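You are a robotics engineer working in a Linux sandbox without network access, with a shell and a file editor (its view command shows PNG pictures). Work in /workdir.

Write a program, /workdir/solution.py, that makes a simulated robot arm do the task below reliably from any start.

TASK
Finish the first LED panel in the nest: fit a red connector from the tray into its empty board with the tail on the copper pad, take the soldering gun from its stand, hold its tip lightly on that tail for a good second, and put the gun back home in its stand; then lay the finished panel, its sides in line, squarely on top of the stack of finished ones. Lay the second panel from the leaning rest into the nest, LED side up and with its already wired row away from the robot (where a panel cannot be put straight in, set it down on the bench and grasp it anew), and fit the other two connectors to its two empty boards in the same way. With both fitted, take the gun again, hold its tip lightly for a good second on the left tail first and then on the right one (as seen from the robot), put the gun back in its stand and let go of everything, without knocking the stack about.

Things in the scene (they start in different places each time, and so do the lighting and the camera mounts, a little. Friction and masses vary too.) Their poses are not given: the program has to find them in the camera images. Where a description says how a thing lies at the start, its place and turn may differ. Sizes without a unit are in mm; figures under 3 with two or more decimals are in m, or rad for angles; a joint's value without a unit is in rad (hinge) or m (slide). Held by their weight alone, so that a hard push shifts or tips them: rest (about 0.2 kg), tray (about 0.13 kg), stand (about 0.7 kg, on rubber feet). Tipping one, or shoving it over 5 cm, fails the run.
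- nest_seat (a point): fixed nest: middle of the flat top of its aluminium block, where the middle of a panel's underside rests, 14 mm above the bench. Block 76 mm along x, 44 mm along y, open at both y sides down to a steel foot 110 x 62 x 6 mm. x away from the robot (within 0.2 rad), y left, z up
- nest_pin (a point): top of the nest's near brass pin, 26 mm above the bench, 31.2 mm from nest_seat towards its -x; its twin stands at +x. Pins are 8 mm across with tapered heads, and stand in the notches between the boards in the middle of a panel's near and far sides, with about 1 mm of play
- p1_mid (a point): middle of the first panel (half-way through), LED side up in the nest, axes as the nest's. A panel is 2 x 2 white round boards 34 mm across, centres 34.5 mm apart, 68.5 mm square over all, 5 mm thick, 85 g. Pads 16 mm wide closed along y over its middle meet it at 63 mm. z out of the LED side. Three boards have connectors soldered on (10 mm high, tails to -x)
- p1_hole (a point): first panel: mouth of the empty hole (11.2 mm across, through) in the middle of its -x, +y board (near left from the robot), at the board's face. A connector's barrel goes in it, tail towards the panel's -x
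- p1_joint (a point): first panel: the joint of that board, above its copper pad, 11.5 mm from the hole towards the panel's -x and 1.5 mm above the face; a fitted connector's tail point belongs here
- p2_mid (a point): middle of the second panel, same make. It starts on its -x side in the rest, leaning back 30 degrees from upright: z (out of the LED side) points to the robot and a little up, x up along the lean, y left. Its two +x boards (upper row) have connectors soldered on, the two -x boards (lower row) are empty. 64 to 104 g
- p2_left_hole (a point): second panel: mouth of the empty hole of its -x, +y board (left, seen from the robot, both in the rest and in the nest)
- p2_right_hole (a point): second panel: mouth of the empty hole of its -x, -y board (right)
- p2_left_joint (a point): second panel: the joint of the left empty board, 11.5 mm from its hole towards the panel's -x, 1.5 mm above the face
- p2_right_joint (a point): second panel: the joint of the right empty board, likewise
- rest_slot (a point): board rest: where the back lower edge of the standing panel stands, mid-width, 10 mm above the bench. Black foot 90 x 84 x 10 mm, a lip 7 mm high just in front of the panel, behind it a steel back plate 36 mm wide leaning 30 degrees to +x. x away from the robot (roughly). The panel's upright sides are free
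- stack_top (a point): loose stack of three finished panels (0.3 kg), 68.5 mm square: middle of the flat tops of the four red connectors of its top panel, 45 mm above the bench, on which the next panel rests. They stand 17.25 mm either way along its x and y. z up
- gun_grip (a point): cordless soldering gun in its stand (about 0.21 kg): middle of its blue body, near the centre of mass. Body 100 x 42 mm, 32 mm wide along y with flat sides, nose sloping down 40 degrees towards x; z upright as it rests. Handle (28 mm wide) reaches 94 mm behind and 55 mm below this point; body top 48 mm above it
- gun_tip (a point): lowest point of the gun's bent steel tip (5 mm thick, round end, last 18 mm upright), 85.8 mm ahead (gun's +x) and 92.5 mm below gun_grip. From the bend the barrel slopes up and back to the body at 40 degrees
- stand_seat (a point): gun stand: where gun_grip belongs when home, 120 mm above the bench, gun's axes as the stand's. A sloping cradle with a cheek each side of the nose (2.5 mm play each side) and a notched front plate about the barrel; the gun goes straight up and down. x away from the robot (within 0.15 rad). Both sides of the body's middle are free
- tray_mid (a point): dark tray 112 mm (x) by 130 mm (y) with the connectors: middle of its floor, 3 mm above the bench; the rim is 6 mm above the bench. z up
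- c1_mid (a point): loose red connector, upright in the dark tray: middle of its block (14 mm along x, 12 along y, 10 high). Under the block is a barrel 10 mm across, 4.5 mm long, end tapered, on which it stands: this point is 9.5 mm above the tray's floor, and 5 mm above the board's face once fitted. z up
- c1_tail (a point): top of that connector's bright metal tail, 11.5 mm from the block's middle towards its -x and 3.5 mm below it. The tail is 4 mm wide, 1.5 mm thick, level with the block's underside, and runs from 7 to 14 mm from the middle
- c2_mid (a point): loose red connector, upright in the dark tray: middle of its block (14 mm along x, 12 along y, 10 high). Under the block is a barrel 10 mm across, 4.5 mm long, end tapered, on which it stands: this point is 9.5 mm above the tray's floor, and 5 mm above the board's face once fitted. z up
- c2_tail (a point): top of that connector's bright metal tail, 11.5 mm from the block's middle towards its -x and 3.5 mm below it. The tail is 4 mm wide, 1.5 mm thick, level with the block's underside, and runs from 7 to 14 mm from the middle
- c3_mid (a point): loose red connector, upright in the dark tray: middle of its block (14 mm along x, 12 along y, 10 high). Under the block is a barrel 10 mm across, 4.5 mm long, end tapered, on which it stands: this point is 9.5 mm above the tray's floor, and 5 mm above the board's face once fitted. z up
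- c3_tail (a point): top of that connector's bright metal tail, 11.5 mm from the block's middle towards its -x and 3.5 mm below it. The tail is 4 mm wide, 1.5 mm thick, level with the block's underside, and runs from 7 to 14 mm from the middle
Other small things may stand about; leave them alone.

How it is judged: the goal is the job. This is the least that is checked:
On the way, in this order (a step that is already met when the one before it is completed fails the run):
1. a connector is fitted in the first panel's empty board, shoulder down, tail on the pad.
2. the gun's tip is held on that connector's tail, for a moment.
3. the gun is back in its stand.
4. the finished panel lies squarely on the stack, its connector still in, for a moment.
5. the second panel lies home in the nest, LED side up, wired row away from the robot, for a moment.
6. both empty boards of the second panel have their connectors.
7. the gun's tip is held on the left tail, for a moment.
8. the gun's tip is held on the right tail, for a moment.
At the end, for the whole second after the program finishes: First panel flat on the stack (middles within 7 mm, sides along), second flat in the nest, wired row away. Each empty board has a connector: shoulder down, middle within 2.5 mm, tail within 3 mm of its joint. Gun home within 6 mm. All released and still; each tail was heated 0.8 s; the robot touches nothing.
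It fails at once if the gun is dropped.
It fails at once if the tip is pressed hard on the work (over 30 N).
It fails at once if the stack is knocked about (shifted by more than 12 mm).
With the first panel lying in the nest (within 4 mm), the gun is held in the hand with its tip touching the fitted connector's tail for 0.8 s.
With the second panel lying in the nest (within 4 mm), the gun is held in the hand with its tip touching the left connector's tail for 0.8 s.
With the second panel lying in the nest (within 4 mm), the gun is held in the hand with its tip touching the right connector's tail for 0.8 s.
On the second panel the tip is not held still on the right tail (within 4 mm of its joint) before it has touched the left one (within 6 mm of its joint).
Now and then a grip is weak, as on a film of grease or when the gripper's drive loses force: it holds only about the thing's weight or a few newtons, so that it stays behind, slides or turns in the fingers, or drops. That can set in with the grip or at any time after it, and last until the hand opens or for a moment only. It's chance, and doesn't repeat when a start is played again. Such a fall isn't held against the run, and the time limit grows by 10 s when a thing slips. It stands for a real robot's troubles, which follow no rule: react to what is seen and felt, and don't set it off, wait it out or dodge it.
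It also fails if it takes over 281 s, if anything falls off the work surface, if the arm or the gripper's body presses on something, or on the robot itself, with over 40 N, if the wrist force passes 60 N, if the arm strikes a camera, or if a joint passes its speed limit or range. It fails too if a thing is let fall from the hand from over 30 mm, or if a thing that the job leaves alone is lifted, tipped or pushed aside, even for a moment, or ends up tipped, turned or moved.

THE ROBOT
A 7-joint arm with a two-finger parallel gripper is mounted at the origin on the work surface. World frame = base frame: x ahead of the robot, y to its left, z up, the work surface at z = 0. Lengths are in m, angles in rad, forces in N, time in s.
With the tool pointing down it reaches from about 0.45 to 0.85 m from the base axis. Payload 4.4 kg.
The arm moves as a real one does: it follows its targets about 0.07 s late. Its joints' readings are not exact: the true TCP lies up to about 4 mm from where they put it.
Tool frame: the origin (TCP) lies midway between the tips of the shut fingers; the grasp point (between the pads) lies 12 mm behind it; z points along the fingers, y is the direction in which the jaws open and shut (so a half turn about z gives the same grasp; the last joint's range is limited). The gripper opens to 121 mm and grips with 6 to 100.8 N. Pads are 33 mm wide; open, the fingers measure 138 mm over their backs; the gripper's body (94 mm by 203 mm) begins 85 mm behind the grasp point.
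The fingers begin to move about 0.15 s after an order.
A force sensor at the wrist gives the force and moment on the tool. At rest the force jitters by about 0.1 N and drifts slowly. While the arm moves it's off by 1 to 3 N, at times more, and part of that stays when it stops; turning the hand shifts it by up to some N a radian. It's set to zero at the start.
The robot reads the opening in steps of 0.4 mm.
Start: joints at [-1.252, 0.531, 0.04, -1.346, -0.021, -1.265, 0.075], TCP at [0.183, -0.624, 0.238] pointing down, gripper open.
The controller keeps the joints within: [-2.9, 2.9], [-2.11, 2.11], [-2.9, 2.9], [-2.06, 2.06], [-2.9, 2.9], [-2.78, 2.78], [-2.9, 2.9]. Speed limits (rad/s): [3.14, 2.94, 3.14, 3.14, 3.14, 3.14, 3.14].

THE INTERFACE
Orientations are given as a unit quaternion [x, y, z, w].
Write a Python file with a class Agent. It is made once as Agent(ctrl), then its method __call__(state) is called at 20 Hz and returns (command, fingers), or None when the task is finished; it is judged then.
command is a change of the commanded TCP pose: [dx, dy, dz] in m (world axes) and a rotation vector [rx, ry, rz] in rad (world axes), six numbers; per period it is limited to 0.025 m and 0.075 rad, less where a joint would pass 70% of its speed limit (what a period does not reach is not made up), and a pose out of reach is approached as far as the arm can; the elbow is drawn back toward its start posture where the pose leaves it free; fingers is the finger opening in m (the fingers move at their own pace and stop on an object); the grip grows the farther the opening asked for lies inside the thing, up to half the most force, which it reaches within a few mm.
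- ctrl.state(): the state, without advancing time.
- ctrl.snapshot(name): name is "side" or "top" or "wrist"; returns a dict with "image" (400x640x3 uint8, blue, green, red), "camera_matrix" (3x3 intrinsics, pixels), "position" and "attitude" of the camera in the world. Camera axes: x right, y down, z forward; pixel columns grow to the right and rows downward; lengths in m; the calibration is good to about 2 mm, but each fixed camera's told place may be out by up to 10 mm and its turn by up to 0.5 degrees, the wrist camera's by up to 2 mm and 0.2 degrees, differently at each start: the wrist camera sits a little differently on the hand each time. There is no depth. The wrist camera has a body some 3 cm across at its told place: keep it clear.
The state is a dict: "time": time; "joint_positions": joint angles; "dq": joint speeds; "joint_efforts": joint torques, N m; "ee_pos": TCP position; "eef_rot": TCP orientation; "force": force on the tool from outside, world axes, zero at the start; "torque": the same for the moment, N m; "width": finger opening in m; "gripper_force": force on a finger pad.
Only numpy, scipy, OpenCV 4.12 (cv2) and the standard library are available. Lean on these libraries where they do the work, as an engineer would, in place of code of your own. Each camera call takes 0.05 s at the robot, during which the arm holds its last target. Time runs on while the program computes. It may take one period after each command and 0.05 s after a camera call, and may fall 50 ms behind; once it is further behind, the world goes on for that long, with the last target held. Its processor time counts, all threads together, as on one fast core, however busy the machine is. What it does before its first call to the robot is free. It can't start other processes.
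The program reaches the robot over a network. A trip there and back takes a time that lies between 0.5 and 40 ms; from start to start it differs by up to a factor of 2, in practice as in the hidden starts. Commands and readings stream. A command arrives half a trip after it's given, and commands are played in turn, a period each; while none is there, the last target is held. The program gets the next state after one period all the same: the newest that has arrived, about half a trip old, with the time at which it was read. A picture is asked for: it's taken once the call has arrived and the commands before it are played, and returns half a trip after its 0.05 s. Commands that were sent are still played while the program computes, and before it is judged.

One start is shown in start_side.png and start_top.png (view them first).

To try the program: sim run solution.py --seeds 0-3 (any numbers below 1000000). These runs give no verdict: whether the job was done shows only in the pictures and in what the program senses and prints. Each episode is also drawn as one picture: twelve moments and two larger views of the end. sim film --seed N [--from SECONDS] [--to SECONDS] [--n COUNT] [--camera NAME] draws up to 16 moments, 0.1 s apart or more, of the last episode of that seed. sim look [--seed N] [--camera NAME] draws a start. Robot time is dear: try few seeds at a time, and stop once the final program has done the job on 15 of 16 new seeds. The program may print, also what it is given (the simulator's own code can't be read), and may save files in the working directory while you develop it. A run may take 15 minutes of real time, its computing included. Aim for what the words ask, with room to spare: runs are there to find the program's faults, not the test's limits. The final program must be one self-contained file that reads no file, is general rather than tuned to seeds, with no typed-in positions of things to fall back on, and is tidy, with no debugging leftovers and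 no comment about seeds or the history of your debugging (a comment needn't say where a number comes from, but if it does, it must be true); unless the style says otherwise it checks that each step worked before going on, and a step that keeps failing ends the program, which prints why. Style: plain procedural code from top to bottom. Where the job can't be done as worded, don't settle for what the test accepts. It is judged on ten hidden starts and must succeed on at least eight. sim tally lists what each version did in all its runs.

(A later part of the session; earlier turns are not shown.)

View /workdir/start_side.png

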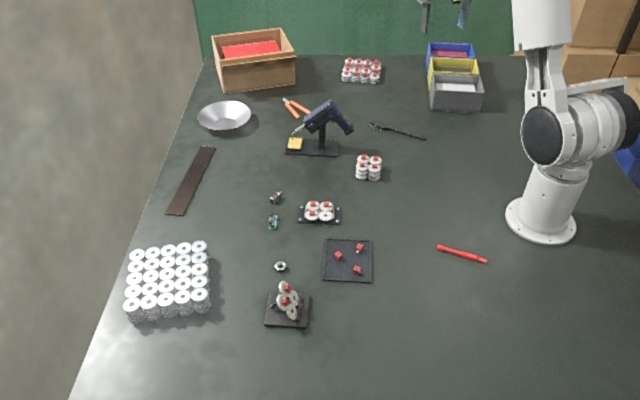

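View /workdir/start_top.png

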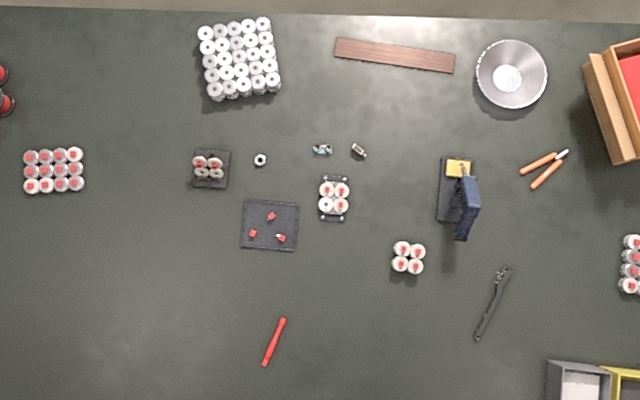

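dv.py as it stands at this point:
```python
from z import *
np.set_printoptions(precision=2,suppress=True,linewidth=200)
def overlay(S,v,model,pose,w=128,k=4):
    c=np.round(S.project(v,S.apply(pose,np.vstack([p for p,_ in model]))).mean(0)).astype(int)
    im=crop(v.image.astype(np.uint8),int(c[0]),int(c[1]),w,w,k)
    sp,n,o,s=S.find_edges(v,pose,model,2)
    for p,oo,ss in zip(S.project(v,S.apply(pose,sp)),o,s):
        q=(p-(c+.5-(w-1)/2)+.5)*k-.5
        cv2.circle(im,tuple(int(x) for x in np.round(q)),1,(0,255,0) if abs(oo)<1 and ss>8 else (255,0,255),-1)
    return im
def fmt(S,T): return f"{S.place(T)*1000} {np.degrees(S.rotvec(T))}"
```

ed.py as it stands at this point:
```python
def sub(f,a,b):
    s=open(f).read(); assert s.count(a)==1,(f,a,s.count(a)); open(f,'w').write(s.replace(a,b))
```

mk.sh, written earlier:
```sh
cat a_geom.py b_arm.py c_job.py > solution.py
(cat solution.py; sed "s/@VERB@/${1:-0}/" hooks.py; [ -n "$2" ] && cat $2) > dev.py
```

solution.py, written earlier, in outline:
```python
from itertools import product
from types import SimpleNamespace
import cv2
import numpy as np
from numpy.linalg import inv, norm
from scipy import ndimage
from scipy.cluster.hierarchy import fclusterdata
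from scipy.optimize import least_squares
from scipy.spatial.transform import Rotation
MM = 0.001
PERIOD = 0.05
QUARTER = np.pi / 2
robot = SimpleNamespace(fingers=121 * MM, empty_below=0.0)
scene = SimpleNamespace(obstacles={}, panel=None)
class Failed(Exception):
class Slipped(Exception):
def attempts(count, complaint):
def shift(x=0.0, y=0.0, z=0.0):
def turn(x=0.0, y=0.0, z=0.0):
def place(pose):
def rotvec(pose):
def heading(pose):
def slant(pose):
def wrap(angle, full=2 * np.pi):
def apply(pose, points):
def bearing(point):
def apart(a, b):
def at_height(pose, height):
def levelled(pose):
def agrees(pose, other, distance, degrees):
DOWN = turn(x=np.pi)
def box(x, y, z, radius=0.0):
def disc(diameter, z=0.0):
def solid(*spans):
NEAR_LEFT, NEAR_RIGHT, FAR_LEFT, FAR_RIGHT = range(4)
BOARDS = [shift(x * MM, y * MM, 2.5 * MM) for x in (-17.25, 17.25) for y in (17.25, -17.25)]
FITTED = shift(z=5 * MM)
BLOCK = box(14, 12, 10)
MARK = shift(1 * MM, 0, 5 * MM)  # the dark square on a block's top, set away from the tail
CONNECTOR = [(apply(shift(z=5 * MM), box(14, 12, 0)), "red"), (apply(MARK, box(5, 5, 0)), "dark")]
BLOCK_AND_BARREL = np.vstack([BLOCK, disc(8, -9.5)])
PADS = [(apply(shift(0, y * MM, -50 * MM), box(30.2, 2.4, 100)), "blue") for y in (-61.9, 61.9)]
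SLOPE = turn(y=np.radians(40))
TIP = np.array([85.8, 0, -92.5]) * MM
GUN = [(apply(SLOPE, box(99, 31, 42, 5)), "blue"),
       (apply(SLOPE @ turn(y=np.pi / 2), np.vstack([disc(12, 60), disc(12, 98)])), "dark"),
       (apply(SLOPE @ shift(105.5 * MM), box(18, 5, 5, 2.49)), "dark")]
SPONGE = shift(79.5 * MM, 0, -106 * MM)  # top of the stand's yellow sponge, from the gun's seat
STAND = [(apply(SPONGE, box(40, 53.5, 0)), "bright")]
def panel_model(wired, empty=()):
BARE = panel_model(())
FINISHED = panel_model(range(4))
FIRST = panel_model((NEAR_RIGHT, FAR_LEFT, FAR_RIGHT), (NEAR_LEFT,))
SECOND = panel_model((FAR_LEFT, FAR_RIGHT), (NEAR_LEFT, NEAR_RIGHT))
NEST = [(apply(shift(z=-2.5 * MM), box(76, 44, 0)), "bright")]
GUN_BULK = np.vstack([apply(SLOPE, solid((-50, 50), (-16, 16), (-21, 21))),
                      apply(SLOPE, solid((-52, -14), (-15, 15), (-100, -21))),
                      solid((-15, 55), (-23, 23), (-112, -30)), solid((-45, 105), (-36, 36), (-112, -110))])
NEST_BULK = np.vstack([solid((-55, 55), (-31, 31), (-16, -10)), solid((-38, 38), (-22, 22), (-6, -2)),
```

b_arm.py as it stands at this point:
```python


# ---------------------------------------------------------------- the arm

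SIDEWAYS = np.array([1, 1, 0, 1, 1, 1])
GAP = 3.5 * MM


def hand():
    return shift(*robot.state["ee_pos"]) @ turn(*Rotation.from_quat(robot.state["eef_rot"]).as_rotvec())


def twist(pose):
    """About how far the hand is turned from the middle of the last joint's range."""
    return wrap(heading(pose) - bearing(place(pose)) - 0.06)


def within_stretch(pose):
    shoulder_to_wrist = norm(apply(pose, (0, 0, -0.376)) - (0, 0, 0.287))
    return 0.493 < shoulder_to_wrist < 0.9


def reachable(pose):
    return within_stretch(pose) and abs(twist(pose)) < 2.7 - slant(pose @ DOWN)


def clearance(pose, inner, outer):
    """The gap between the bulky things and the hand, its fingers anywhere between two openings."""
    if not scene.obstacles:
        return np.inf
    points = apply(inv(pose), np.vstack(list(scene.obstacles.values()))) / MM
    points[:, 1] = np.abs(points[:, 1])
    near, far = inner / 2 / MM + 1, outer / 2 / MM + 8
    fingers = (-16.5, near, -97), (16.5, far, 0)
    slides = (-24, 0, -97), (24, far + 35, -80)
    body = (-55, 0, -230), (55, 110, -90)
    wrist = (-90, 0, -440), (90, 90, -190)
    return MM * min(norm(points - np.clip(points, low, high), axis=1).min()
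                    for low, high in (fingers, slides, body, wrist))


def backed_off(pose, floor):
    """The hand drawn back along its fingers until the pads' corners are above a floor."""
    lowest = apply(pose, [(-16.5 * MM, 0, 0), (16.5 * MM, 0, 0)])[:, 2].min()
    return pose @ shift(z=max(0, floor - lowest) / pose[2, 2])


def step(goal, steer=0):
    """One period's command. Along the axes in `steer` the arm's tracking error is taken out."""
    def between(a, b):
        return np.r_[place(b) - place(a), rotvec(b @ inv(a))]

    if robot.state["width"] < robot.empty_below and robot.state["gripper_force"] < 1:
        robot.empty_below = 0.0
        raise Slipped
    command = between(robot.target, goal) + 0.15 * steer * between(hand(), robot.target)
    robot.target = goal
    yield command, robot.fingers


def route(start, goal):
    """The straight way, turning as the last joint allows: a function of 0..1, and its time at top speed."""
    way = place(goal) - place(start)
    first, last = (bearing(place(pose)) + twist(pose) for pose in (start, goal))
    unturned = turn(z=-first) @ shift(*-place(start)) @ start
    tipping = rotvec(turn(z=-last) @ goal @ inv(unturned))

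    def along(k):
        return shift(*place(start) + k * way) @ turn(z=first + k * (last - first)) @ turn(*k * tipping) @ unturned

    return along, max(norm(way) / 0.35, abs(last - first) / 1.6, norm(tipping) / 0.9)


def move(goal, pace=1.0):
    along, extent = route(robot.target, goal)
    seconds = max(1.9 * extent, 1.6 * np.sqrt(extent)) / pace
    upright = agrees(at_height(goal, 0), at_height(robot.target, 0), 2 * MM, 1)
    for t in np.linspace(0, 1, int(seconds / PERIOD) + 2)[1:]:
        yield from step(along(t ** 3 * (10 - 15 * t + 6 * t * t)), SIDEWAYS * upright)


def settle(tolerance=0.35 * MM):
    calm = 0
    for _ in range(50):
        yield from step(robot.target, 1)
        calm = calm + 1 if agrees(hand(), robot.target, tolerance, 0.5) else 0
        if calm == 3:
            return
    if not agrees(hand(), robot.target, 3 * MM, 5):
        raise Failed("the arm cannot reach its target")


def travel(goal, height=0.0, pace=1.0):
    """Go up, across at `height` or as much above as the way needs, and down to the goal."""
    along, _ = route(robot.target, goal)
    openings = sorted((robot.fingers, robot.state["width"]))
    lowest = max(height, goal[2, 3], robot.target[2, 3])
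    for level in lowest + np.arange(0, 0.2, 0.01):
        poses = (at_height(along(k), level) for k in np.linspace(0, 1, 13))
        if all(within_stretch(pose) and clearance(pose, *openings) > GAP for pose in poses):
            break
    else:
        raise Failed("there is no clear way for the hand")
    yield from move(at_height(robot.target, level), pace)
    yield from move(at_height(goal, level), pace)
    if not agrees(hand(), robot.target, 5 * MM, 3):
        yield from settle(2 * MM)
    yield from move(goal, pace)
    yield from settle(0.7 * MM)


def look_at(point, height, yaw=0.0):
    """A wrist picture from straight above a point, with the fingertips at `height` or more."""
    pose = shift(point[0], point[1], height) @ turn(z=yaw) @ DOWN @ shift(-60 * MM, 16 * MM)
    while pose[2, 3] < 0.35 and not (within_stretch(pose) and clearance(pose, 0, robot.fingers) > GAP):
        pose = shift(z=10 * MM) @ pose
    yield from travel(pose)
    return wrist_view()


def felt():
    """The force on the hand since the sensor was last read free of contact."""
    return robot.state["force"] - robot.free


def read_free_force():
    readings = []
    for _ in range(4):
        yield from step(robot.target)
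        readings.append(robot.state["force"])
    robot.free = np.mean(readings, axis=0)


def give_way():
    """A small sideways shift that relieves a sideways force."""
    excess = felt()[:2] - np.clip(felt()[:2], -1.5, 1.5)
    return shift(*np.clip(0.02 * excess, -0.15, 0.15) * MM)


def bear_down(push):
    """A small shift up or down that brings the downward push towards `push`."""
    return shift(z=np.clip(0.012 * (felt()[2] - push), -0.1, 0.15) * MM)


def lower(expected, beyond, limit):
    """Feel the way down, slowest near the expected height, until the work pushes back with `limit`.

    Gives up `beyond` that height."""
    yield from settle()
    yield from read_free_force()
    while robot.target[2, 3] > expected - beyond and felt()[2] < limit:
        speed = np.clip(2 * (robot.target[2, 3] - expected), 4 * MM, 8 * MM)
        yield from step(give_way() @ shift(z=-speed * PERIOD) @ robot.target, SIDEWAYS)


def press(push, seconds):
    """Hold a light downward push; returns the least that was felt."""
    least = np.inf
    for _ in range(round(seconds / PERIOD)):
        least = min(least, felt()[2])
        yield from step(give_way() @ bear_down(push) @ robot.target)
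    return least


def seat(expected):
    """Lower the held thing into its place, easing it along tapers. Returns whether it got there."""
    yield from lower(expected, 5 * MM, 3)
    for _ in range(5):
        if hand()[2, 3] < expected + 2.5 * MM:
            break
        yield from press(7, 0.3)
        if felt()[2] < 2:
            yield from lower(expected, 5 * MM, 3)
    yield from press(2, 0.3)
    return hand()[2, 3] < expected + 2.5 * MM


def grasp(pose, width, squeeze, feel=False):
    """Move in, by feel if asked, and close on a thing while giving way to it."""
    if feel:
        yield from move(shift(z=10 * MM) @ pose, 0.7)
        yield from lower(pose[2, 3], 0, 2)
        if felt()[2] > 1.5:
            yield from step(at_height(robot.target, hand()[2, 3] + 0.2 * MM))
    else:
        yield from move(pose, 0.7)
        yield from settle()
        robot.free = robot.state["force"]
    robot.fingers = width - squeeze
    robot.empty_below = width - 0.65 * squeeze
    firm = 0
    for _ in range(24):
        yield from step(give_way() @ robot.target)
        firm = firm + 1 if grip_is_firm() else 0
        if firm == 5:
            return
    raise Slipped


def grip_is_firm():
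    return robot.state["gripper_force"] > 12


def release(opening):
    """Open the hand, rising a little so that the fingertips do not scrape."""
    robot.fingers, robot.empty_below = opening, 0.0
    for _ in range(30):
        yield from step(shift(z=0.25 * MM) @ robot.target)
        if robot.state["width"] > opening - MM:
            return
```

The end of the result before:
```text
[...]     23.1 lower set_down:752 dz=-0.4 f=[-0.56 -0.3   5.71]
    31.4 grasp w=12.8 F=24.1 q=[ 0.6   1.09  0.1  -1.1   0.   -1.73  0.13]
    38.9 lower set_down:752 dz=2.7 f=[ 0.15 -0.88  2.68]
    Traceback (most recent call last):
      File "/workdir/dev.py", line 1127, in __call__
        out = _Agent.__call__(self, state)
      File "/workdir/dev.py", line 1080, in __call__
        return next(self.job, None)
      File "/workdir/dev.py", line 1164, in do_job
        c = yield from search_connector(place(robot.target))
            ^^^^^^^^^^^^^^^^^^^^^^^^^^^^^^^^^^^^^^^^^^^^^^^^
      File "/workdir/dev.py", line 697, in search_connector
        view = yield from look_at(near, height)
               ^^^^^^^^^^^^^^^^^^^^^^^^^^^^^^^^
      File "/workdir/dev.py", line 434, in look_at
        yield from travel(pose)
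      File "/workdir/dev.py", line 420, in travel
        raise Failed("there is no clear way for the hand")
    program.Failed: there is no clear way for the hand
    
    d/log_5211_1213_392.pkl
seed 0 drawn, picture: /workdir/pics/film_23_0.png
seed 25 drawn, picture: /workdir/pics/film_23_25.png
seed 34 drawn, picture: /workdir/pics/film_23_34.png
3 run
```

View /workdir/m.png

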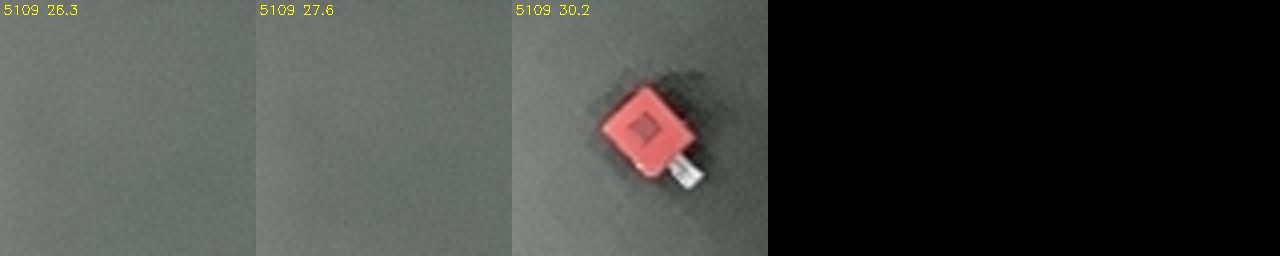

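```bash
cd /workdir; python3 - <<'E'
s=open('b_arm.py').read()
a=s.index('def travel('); b=s.index('def look_at(')
s=s[:a]+'''def clear_level(stops, lowest):
    """The lowest height at which the way from here through the stops is clear and within reach, or None."""
    routes = [route(start, goal)[0] for start, goal in zip([robot.target] + stops, stops)]
    openings = sorted((robot.fingers, robot.state["width"]))
    for level in lowest + np.arange(0, 0.2, 0.01):
        poses = (at_height(along(k), level) for along in routes for k in np.linspace(0, 1, 13))
        if all(within_stretch(pose) and clearance(pose, *openings) > GAP for pose in poses):
            return level
    return None


def travel(goal, height=0.0, pace=1.0):
    """Go up, across at `height` or above, and down to the goal; with the hand upright on the way if need be."""
    upright = [levelled(pose) @ DOWN for pose in (robot.target, goal)]
    for stops in ([goal], [upright[1], goal], [upright[0], goal], upright + [goal]):
        level = clear_level(stops, max(height, goal[2, 3], robot.target[2, 3]))
        if level is not None:
            break
    else:
        raise Failed("there is no clear way for the hand")
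    for stop in [robot.target] + stops:
        yield from move(at_height(stop, level), pace)
    if not agrees(hand(), robot.target, 5 * MM, 3):
        yield from settle(2 * MM)
    yield from move(goal, pace)
    yield from settle(0.7 * MM)


'''+s[b:]
open('b_arm.py','w').write(s)
E
sh mk.sh; cat > ks.py <<'E'
# offline kinematic check of the planners
from dv import *
import solution as S,glob,sys,collections
from solution import *
SG=(1,1,1,-1,1,-1,1); LIM=np.array([2.9,2.11,2.9,2.06,2.9,2.78,2.9]); Q0=np.array([-1.252,.531,.04,-1.346,-.021,-1.265,.075])
OFF=np.array([[0,.0413,.287],[0,.0413,.2605],[0,-.0352,.2605],[0,-.0352,.2],[0,-.0252,.2],[0,-.0252,.1879],[0,0,.1879]])
def fk(q):
    R=np.eye(3);p=np.zeros(3);A=[];P=[]
    for i in range(7):
        ax=np.array([0,1.,0] if i%2 else [0,0,1.])*SG[i]; A.append(R@ax);P.append(p); R=R@cv2.Rodrigues(ax*q[i])[0]; p=p+R@OFF[i]
    T=np.eye(4);T[:3,:3]=R@np.diag([-1,-1,1.]);T[:3,3]=p;A=np.array(A)
    return T,np.vstack([np.cross(A,p-np.array(P)).T,A.T])
class Arm:
    def __init__(s): s.q=Q0.copy(); s.T=fk(s.q)[0]; s.t=0; s.pub(); robot.target=s.T; s.worst=0
    def pub(s): robot.state=dict(ee_pos=place(s.T),eef_rot=Rotation.from_matrix(s.T[:3,:3]).as_quat(),width=robot.fingers,gripper_force=0,force=np.zeros(3))
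    def run(s,g):
        for c,w in g:
            G=shift(*place(s.T)+c[:3])@turn(*c[3:])@shift(*-place(s.T))@s.T; q=s.q.copy()
            for it in range(3):
                T,J=fk(q); e=np.r_[place(G)-place(T),cv2.Rodrigues((G@inv(T))[:3,:3])[0].ravel()]
                Ji=J.T@inv(J@J.T+1e-5*np.eye(6)); n=np.zeros(7); n[2]=Q0[2]-q[2]
                q=np.clip(q+Ji@e+(it==0)*.06*(n-Ji@J@n),-LIM,LIM)
            s.q=s.q+(q-s.q)*min(1,.11/max(1e-9,np.abs(q-s.q).max())); s.T=fk(s.q)[0]; s.t+=.05; s.pub()
            s.worst=max(s.worst,norm(place(s.T)-place(robot.target)))
def load(f):
    L=pickle.load(open(f,'rb')); scene.__dict__.update(L['scene'].__dict__)
    if scene.spare.shape==(3,): scene.spare=shift(*scene.spare[:2],scene.bench)@turn(z=bearing(scene.spare))
    return L
if __name__=='__main__':
  rng=np.random.default_rng(0)
  for f in ['d/log_5109_1372_301.pkl','d/log_4113_1980_1896.pkl','d/log_4185_1936_2323.pkl','d/log_5211_1213_1780.pkl','d/log_4176_1989_1857.pkl']:
    load(f); res=[]
    for i in range(12):
        a=Arm(); robot.fingers=BLOCK_OPENING
        p=scene.tray+rng.uniform(-.1,.7)*(place(scene.nest)-scene.tray)+rng.normal(0,.01,3)
        c=shift(p[0],p[1],floor_under(p))@turn(z=rng.uniform(0,6.3))@([UPRIGHT]+TOPPLED)[i%4]
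        try:
            for n in range(6):
                a.run(look_at(place(c),OVER_BLOCKS))
                g=fitting_grip(c)
                if g is not None: a.run(travel(c@g,.045)); break
                pl=next(regrasp_plans(c),None)
                if pl is None: raise Failed(f'noplan{n}')
                a.run(travel(pl[0],.045));a.run(travel(pl[1],.045,.8)); c=pl[1]@inv(pl[0])@c
                c=at_height(c,scene.bench+(.0095 if slant(c)<.1 else .0065))
            res.append(f'{i%4}:{n}({a.worst*1000:.0f})')
        except Failed as e: res.append(f'{i%4}:{e} {a.q}')
    print(f,res)
    res=[]
    for i in range(12):
        a=Arm(); robot.fingers=PANEL_OPENING
        first=i%2
        scene.stack=at_height(scene.stack,.0325);scene.obstacles['stack']=apply(scene.stack,STACK_BULK)
        src=place(scene.stack) if first else scene.rest-(.05,0,0)
        p=src+rng.uniform(.4,.6)*(place(scene.nest)-src)
        P=shift(p[0],p[1],scene.bench+.0025)@turn(z=rng.normal(0,.5))
        goals=sorted([scene.stack@shift(z=.015)@turn(z=k*QUARTER) for k in range(4)],key=lambda g:abs(heading(g))) if first else [scene.nest]
        try:
            for n in range(3):
                a.run(look_at(p,.1)); goal,grip=plan_panel(P,goals,(0,2,1,3) if first else (0,))
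                a.run(travel(P@grip@shift(-.012,0,-.05)));a.run(move(P@grip));a.run(travel(goal@grip,.06,.8));P=goal
                if any(goal is g for g in goals): break
            res.append(f'p{2-first}:{n} lean{np.degrees(slant(grip@DOWN)):.0f}({a.worst*1000:.0f})')
        except Failed as e: res.append(f'p{2-first}:{e}')
    print(res)
E
time python3 ks.py
```

```text
Traceback (most recent call last):
  File "/workdir/ks.py", line 39, in <module>
    a.run(look_at(place(c),OVER_BLOCKS))
    ~~~~~^^^^^^^^^^^^^^^^^^^^^^^^^^^^^^^
  File "/workdir/ks.py", line 17, in run
    for c,w in g:
               ^
  File "/workdir/solution.py", line 444, in look_at
    return wrist_view()
  File "/workdir/solution.py", line 296, in wrist_view
    view = make_view(robot.ctrl.snapshot("wrist"))
                     ^^^^^^^^^^
AttributeError: 'types.SimpleNamespace' object has no attribute 'ctrl'

real	0m0.767s
user	0m1.266s
sys	0m0.081s
```

```bash
cd /workdir; sed -i 's/^SG=/S.wrist_view=lambda:None\nSG=/' ks.py; time python3 ks.py
```

```text
d/log_5109_1372_301.pkl ['0:0(6)', '1:3(28)', '2:noplan0 [ 0.04  0.43  0.08 -2.06 -0.06 -0.65  0.16]', '3:2(37)', '0:1(2)', '1:2(40)', '2:1(41)', '3:2(37)', '0:0(0)', '1:the arm cannot reach its target [ 0.66  0.79 -0.07 -2.06 -1.26 -0.78  2.82]', '2:1(41)', '3:1(32)']
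['p2:0 lean0(4)', 'p1:0 lean3(22)', 'p2:0 lean0(7)', 'p1:0 lean3(6)', 'p2:0 lean0(5)', 'p1:0 lean3(10)', 'p2:0 lean0(3)', 'p1:0 lean3(7)', 'p2:0 lean0(0)', 'p1:1 lean3(4)', 'p2:0 lean0(0)', 'p1:0 lean3(7)']
d/log_4113_1980_1896.pkl ['0:0(16)', '1:5(29)', '2:2(29)', '3:1(7)', '0:0(13)', '1:3(21)', '2:2(29)', '3:2(26)', '0:0(15)', '1:2(46)', '2:the arm cannot reach its target [ 0.48  0.56  0.05 -2.06 -0.18 -0.6  -0.66]', '3:1(30)']
['p2:0 lean0(0)', 'p1:0 lean0(0)', 'p2:0 lean0(0)', 'p1:0 lean0(0)', 'p2:0 lean0(0)', 'p1:0 lean0(0)', 'p2:0 lean0(0)', 'p1:0 lean0(0)', 'p2:0 lean0(0)', 'p1:0 lean0(0)', 'p2:0 lean0(0)', 'p1:0 lean0(0)']
d/log_4185_1936_2323.pkl ['0:0(9)', '1:5(22)', '2:1(25)', '3:1(13)', '0:1(24)', '1:2(27)', '2:2(26)', '3:1(21)', '0:0(14)', '1:2(26)', '2:1(8)', '3:1(27)']
['p2:0 lean0(0)', 'p1:0 lean3(4)', 'p2:0 lean0(0)', 'p1:0 lean3(5)', 'p2:0 lean0(10)', 'p1:0 lean3(7)', 'p2:0 lean0(11)', 'p1:0 lean3(21)', 'p2:0 lean0(0)', 'p1:0 lean3(6)', 'p2:0 lean0(15)', 'p1:0 lean3(2)']
d/log_5211_1213_1780.pkl ['0:0(7)', '1:2(32)', '2:1(42)', '3:1(8)', '0:0(4)', '1:2(34)', '2:1(31)', '3:noplan0 [ 0.01  0.39  0.1  -2.06 -0.06 -0.7   0.15]', '0:0(10)', '1:noplan0 [ 0.01  0.47  0.11 -2.06 -0.08 -0.61  0.17]', '2:1(44)', '3:2(3)']
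['p2:0 lean0(0)', 'p1:0 lean0(5)', 'p2:0 lean0(0)', 'p1:a panel lies where the hand cannot take it', 'p2:0 lean0(0)', 'p1:0 lean18(5)', 'p2:0 lean0(0)', 'p1:0 lean0(3)', 'p2:0 lean0(0)', 'p1:a panel lies where the hand cannot take it', 'p2:0 lean0(0)', 'p1:a panel lies where the hand cannot take it']
d/log_4176_1989_1857.pkl ['0:0(14)', '1:2(50)', '2:the arm cannot reach its target [ 0.94  0.79 -0.03 -2.06 -1.02 -0.87  2.83]', '3:the arm cannot reach its target [ 0.85  0.54  0.02 -2.06 -0.93 -1.02 -0.57]', '0:1(19)', '1:3(21)', '2:2(40)', '3:2(23)', '0:0(19)', '1:the arm cannot reach its target [ 0.75  0.8   0.01 -2.06 -1.08 -0.9  -0.33]', '2:2(40)', '3:2(9)']
['p2:0 lean0(0)', 'p1:0 lean9(3)', 'p2:0 lean0(1)', 'p1:0 lean9(8)', 'p2:0 lean0(0)', 'p1:0 lean9(8)', 'p2:0 lean0(0)', 'p1:0 lean9(9)', 'p2:0 lean0(0)', 'p1:0 lean9(5)', 'p2:0 lean0(0)', 'p1:0 lean9(5)']

real	0m46.407s
user	0m46.570s
sys	0m0.187s
```

```bash
cd /workdir; cat > t7.py <<'E'
from ks import *
rng=np.random.default_rng(0); X=[];Y=[]
for i in range(6000):
    q=np.array([0,rng.uniform(.3,1),rng.uniform(-.5,.5),-2.06,rng.uniform(-1.4,1.4),rng.uniform(-1.6,-.1),0]);T=fk(q)[0]
    if 0<T[2,3]<.2 and T[2,2]<-.65:
        w=apply(T,(0,0,-.376))-(0,0,.287); X.append(np.cross(w,T[:3,2])[2]/norm(w[:2]));Y.append(norm(w))
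X=np.array(X);Y=np.array(Y)
for a in np.arange(-.7,.7,.1): m=(X>a)&(X<a+.1); print(round(a+.05,2),np.percentile(Y[m],[5,50,95])*1000)
E
python3 t7.py
```

```text
-0.65 [493.48 523.95 550.62]
-0.55 [486.21 517.21 555.17]
-0.45 [475.26 510.52 552.72]
-0.35 [472.   506.97 546.01]
-0.25 [462.48 504.73 543.69]
-0.15 [453.41 499.97 539.48]
-0.05 [440.35 494.49 539.89]
0.05 [426.7  479.12 544.24]
0.15 [427.96 473.82 534.  ]
0.25 [425.33 462.53 511.13]
0.35 [426.07 462.91 498.79]
0.45 [419.33 453.71 488.64]
0.55 [417.   450.9  487.53]
0.65 [417.17 454.95 482.85]
```

```bash
cd /workdir; python3 - <<'E'
from ed import sub
sub('b_arm.py','''    shoulder_to_wrist = norm(apply(pose, (0, 0, -0.376)) - (0, 0, 0.287))
    return 0.493 < shoulder_to_wrist < 0.9
''','''    """Whether the elbow can span shoulder and wrist. The wrist's offset costs reach when leaning to one side."""
    span = apply(pose, (0, 0, -0.376)) - (0, 0, 0.287)
    sideways = np.cross(pose[:3, 2], span)[2] / norm(span[:2])
    return 0.493 + 0.08 * max(0, sideways) < norm(span) < 0.9
''')
sub('ks.py','''        a=Arm(); robot.fingers=BLOCK_OPENING
''','''        a=Arm(); robot.fingers=BLOCK_OPENING; a.run(look_at(place(scene.nest),.19)); a.worst=0; tr=''
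''')
sub('ks.py',"c=pl[1]@inv(pl[0])@c\n","c=pl[1]@inv(pl[0])@c; tr+=str(c[2,:3].round().astype(int))\n")
sub('ks.py',"res.append(f'{i%4}:{n}({a.worst*1000:.0f})')","res.append(f'{i%4}:{n}({a.worst*1000:.0f})'+(tr if n>3 else '')+(str(a.wq) if a.worst>.012 else ''))")
sub('ks.py',"            s.worst=max(s.worst,norm(place(s.T)-place(robot.target)))","""            e=norm(place(s.T)-place(robot.target))
            if e>s.worst+.001: s.wq=s.q.round(1)
            s.worst=max(s.worst,e)""")
sub('ks.py',"a=Arm(); robot.fingers=PANEL_OPENING","a=Arm(); robot.fingers=PANEL_OPENING; a.run(look_at(place(scene.nest),.19)); a.worst=0")
sub('ks.py',"s.t=0;","s.t=0; s.wq=0;")
E
sh mk.sh; python3 ks.py
```

```text
d/log_5109_1372_301.pkl ['0:0(0)', '1:3(28)[ 0.7  0.4  0.3 -2.1 -0.2 -0.7  1.1]', '2:noplan0 [ 0.04  0.43  0.07 -2.06 -0.05 -0.65  0.15]', '3:2(0)', '0:1(0)', '1:2(4)', '2:1(9)', '3:2(0)', '0:0(0)', '1:2(4)', '2:1(2)', '3:1(2)']
['p2:0 lean0(0)', 'p1:0 lean6(0)', 'p2:0 lean0(0)', 'p1:0 lean6(0)', 'p2:0 lean0(0)', 'p1:0 lean6(0)', 'p2:0 lean0(0)', 'p1:0 lean6(0)', 'p2:0 lean0(0)', 'p1:1 lean6(0)', 'p2:0 lean0(0)', 'p1:0 lean6(0)']
d/log_4113_1980_1896.pkl ['0:0(0)', '1:5(29)[ 0  0 -1][ 0  0 -1][ 0  0 -1][ 0  0 -1][1 0 0][0 0 1][ 0.7  0.5  0.3 -2.1 -0.2 -0.6  1.2]', '2:2(21)[ 0.7  0.5  0.3 -2.1 -0.2 -0.6  1.2]', '3:1(1)', '0:0(1)', '1:3(2)', '2:2(21)[ 0.7  0.5  0.3 -2.1 -0.2 -0.6  1.2]', '3:2(26)[ 0.6  0.5  0.4 -2.1 -0.5 -0.6 -1.5]', '0:0(0)', '1:2(0)', '2:2(5)', '3:1(31)[ 0.3  0.4  0.4 -2.1 -0.  -0.6 -1.2]']
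['p2:0 lean0(0)', 'p1:0 lean0(0)', 'p2:0 lean0(0)', 'p1:0 lean0(0)', 'p2:0 lean0(0)', 'p1:0 lean0(0)', 'p2:0 lean0(0)', 'p1:0 lean0(0)', 'p2:0 lean0(0)', 'p1:0 lean0(0)', 'p2:0 lean0(0)', 'p1:0 lean0(0)']
d/log_4185_1936_2323.pkl ['0:0(0)', '1:5(0)[ 0  0 -1][ 0  0 -1][ 0  0 -1][ 0  0 -1][ 0  0 -1][ 0  0 -1]', '2:1(3)', '3:1(0)', '0:1(24)[ 0.3  0.5  0.3 -2.1 -0.2 -0.6  0.6]', '1:2(3)', '2:2(24)[ 0.7  0.4  0.3 -2.1 -0.1 -0.7  1.2]', '3:1(0)', '0:0(0)', '1:2(3)', '2:1(5)', '3:1(27)[ 0.3  0.4  0.4 -2.1  0.  -0.6 -1.3]']
['p2:0 lean0(0)', 'p1:0 lean6(0)', 'p2:0 lean0(0)', 'p1:0 lean6(0)', 'p2:0 lean0(0)', 'p1:0 lean6(0)', 'p2:0 lean0(0)', 'p1:0 lean6(0)', 'p2:0 lean0(0)', 'p1:0 lean6(0)', 'p2:0 lean0(0)', 'p1:0 lean6(0)']
d/log_5211_1213_1780.pkl ['0:0(0)', '1:2(2)', '2:1(8)', '3:1(2)', '0:0(0)', '1:2(9)', '2:1(3)', '3:noplan0 [ 0.03  0.39  0.08 -2.05 -0.05 -0.7   0.13]', '0:0(3)', '1:noplan0 [ 0.03  0.48  0.07 -2.05 -0.06 -0.62  0.14]', '2:1(7)', '3:2(0)']
['p2:0 lean0(0)', 'p1:0 lean0(0)', 'p2:0 lean0(0)', 'p1:a panel lies where the hand cannot take it', 'p2:0 lean0(0)', 'p1:0 lean18(1)', 'p2:0 lean0(0)', 'p1:0 lean0(0)', 'p2:0 lean0(0)', 'p1:a panel lies where the hand cannot take it', 'p2:0 lean0(0)', 'p1:a panel lies where the hand cannot take it']
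d/log_4176_1989_1857.pkl ['0:0(3)', '1:2(2)', '2:2(0)', '3:2(5)', '0:1(0)', '1:3(6)', '2:2(1)', '3:2(5)', '0:0(0)', '1:5(0)[ 0  0 -1][ 0  0 -1][ 0  0 -1][ 0  0 -1][ 0  0 -1][ 0  0 -1]', '2:2(0)', '3:2(5)']
['p2:0 lean0(0)', 'p1:0 lean9(0)', 'p2:0 lean0(0)', 'p1:0 lean9(0)', 'p2:0 lean0(0)', 'p1:0 lean9(0)', 'p2:0 lean0(0)', 'p1:0 lean9(0)', 'p2:0 lean0(0)', 'p1:0 lean9(0)', 'p2:0 lean0(0)', 'p1:0 lean9(0)']
```

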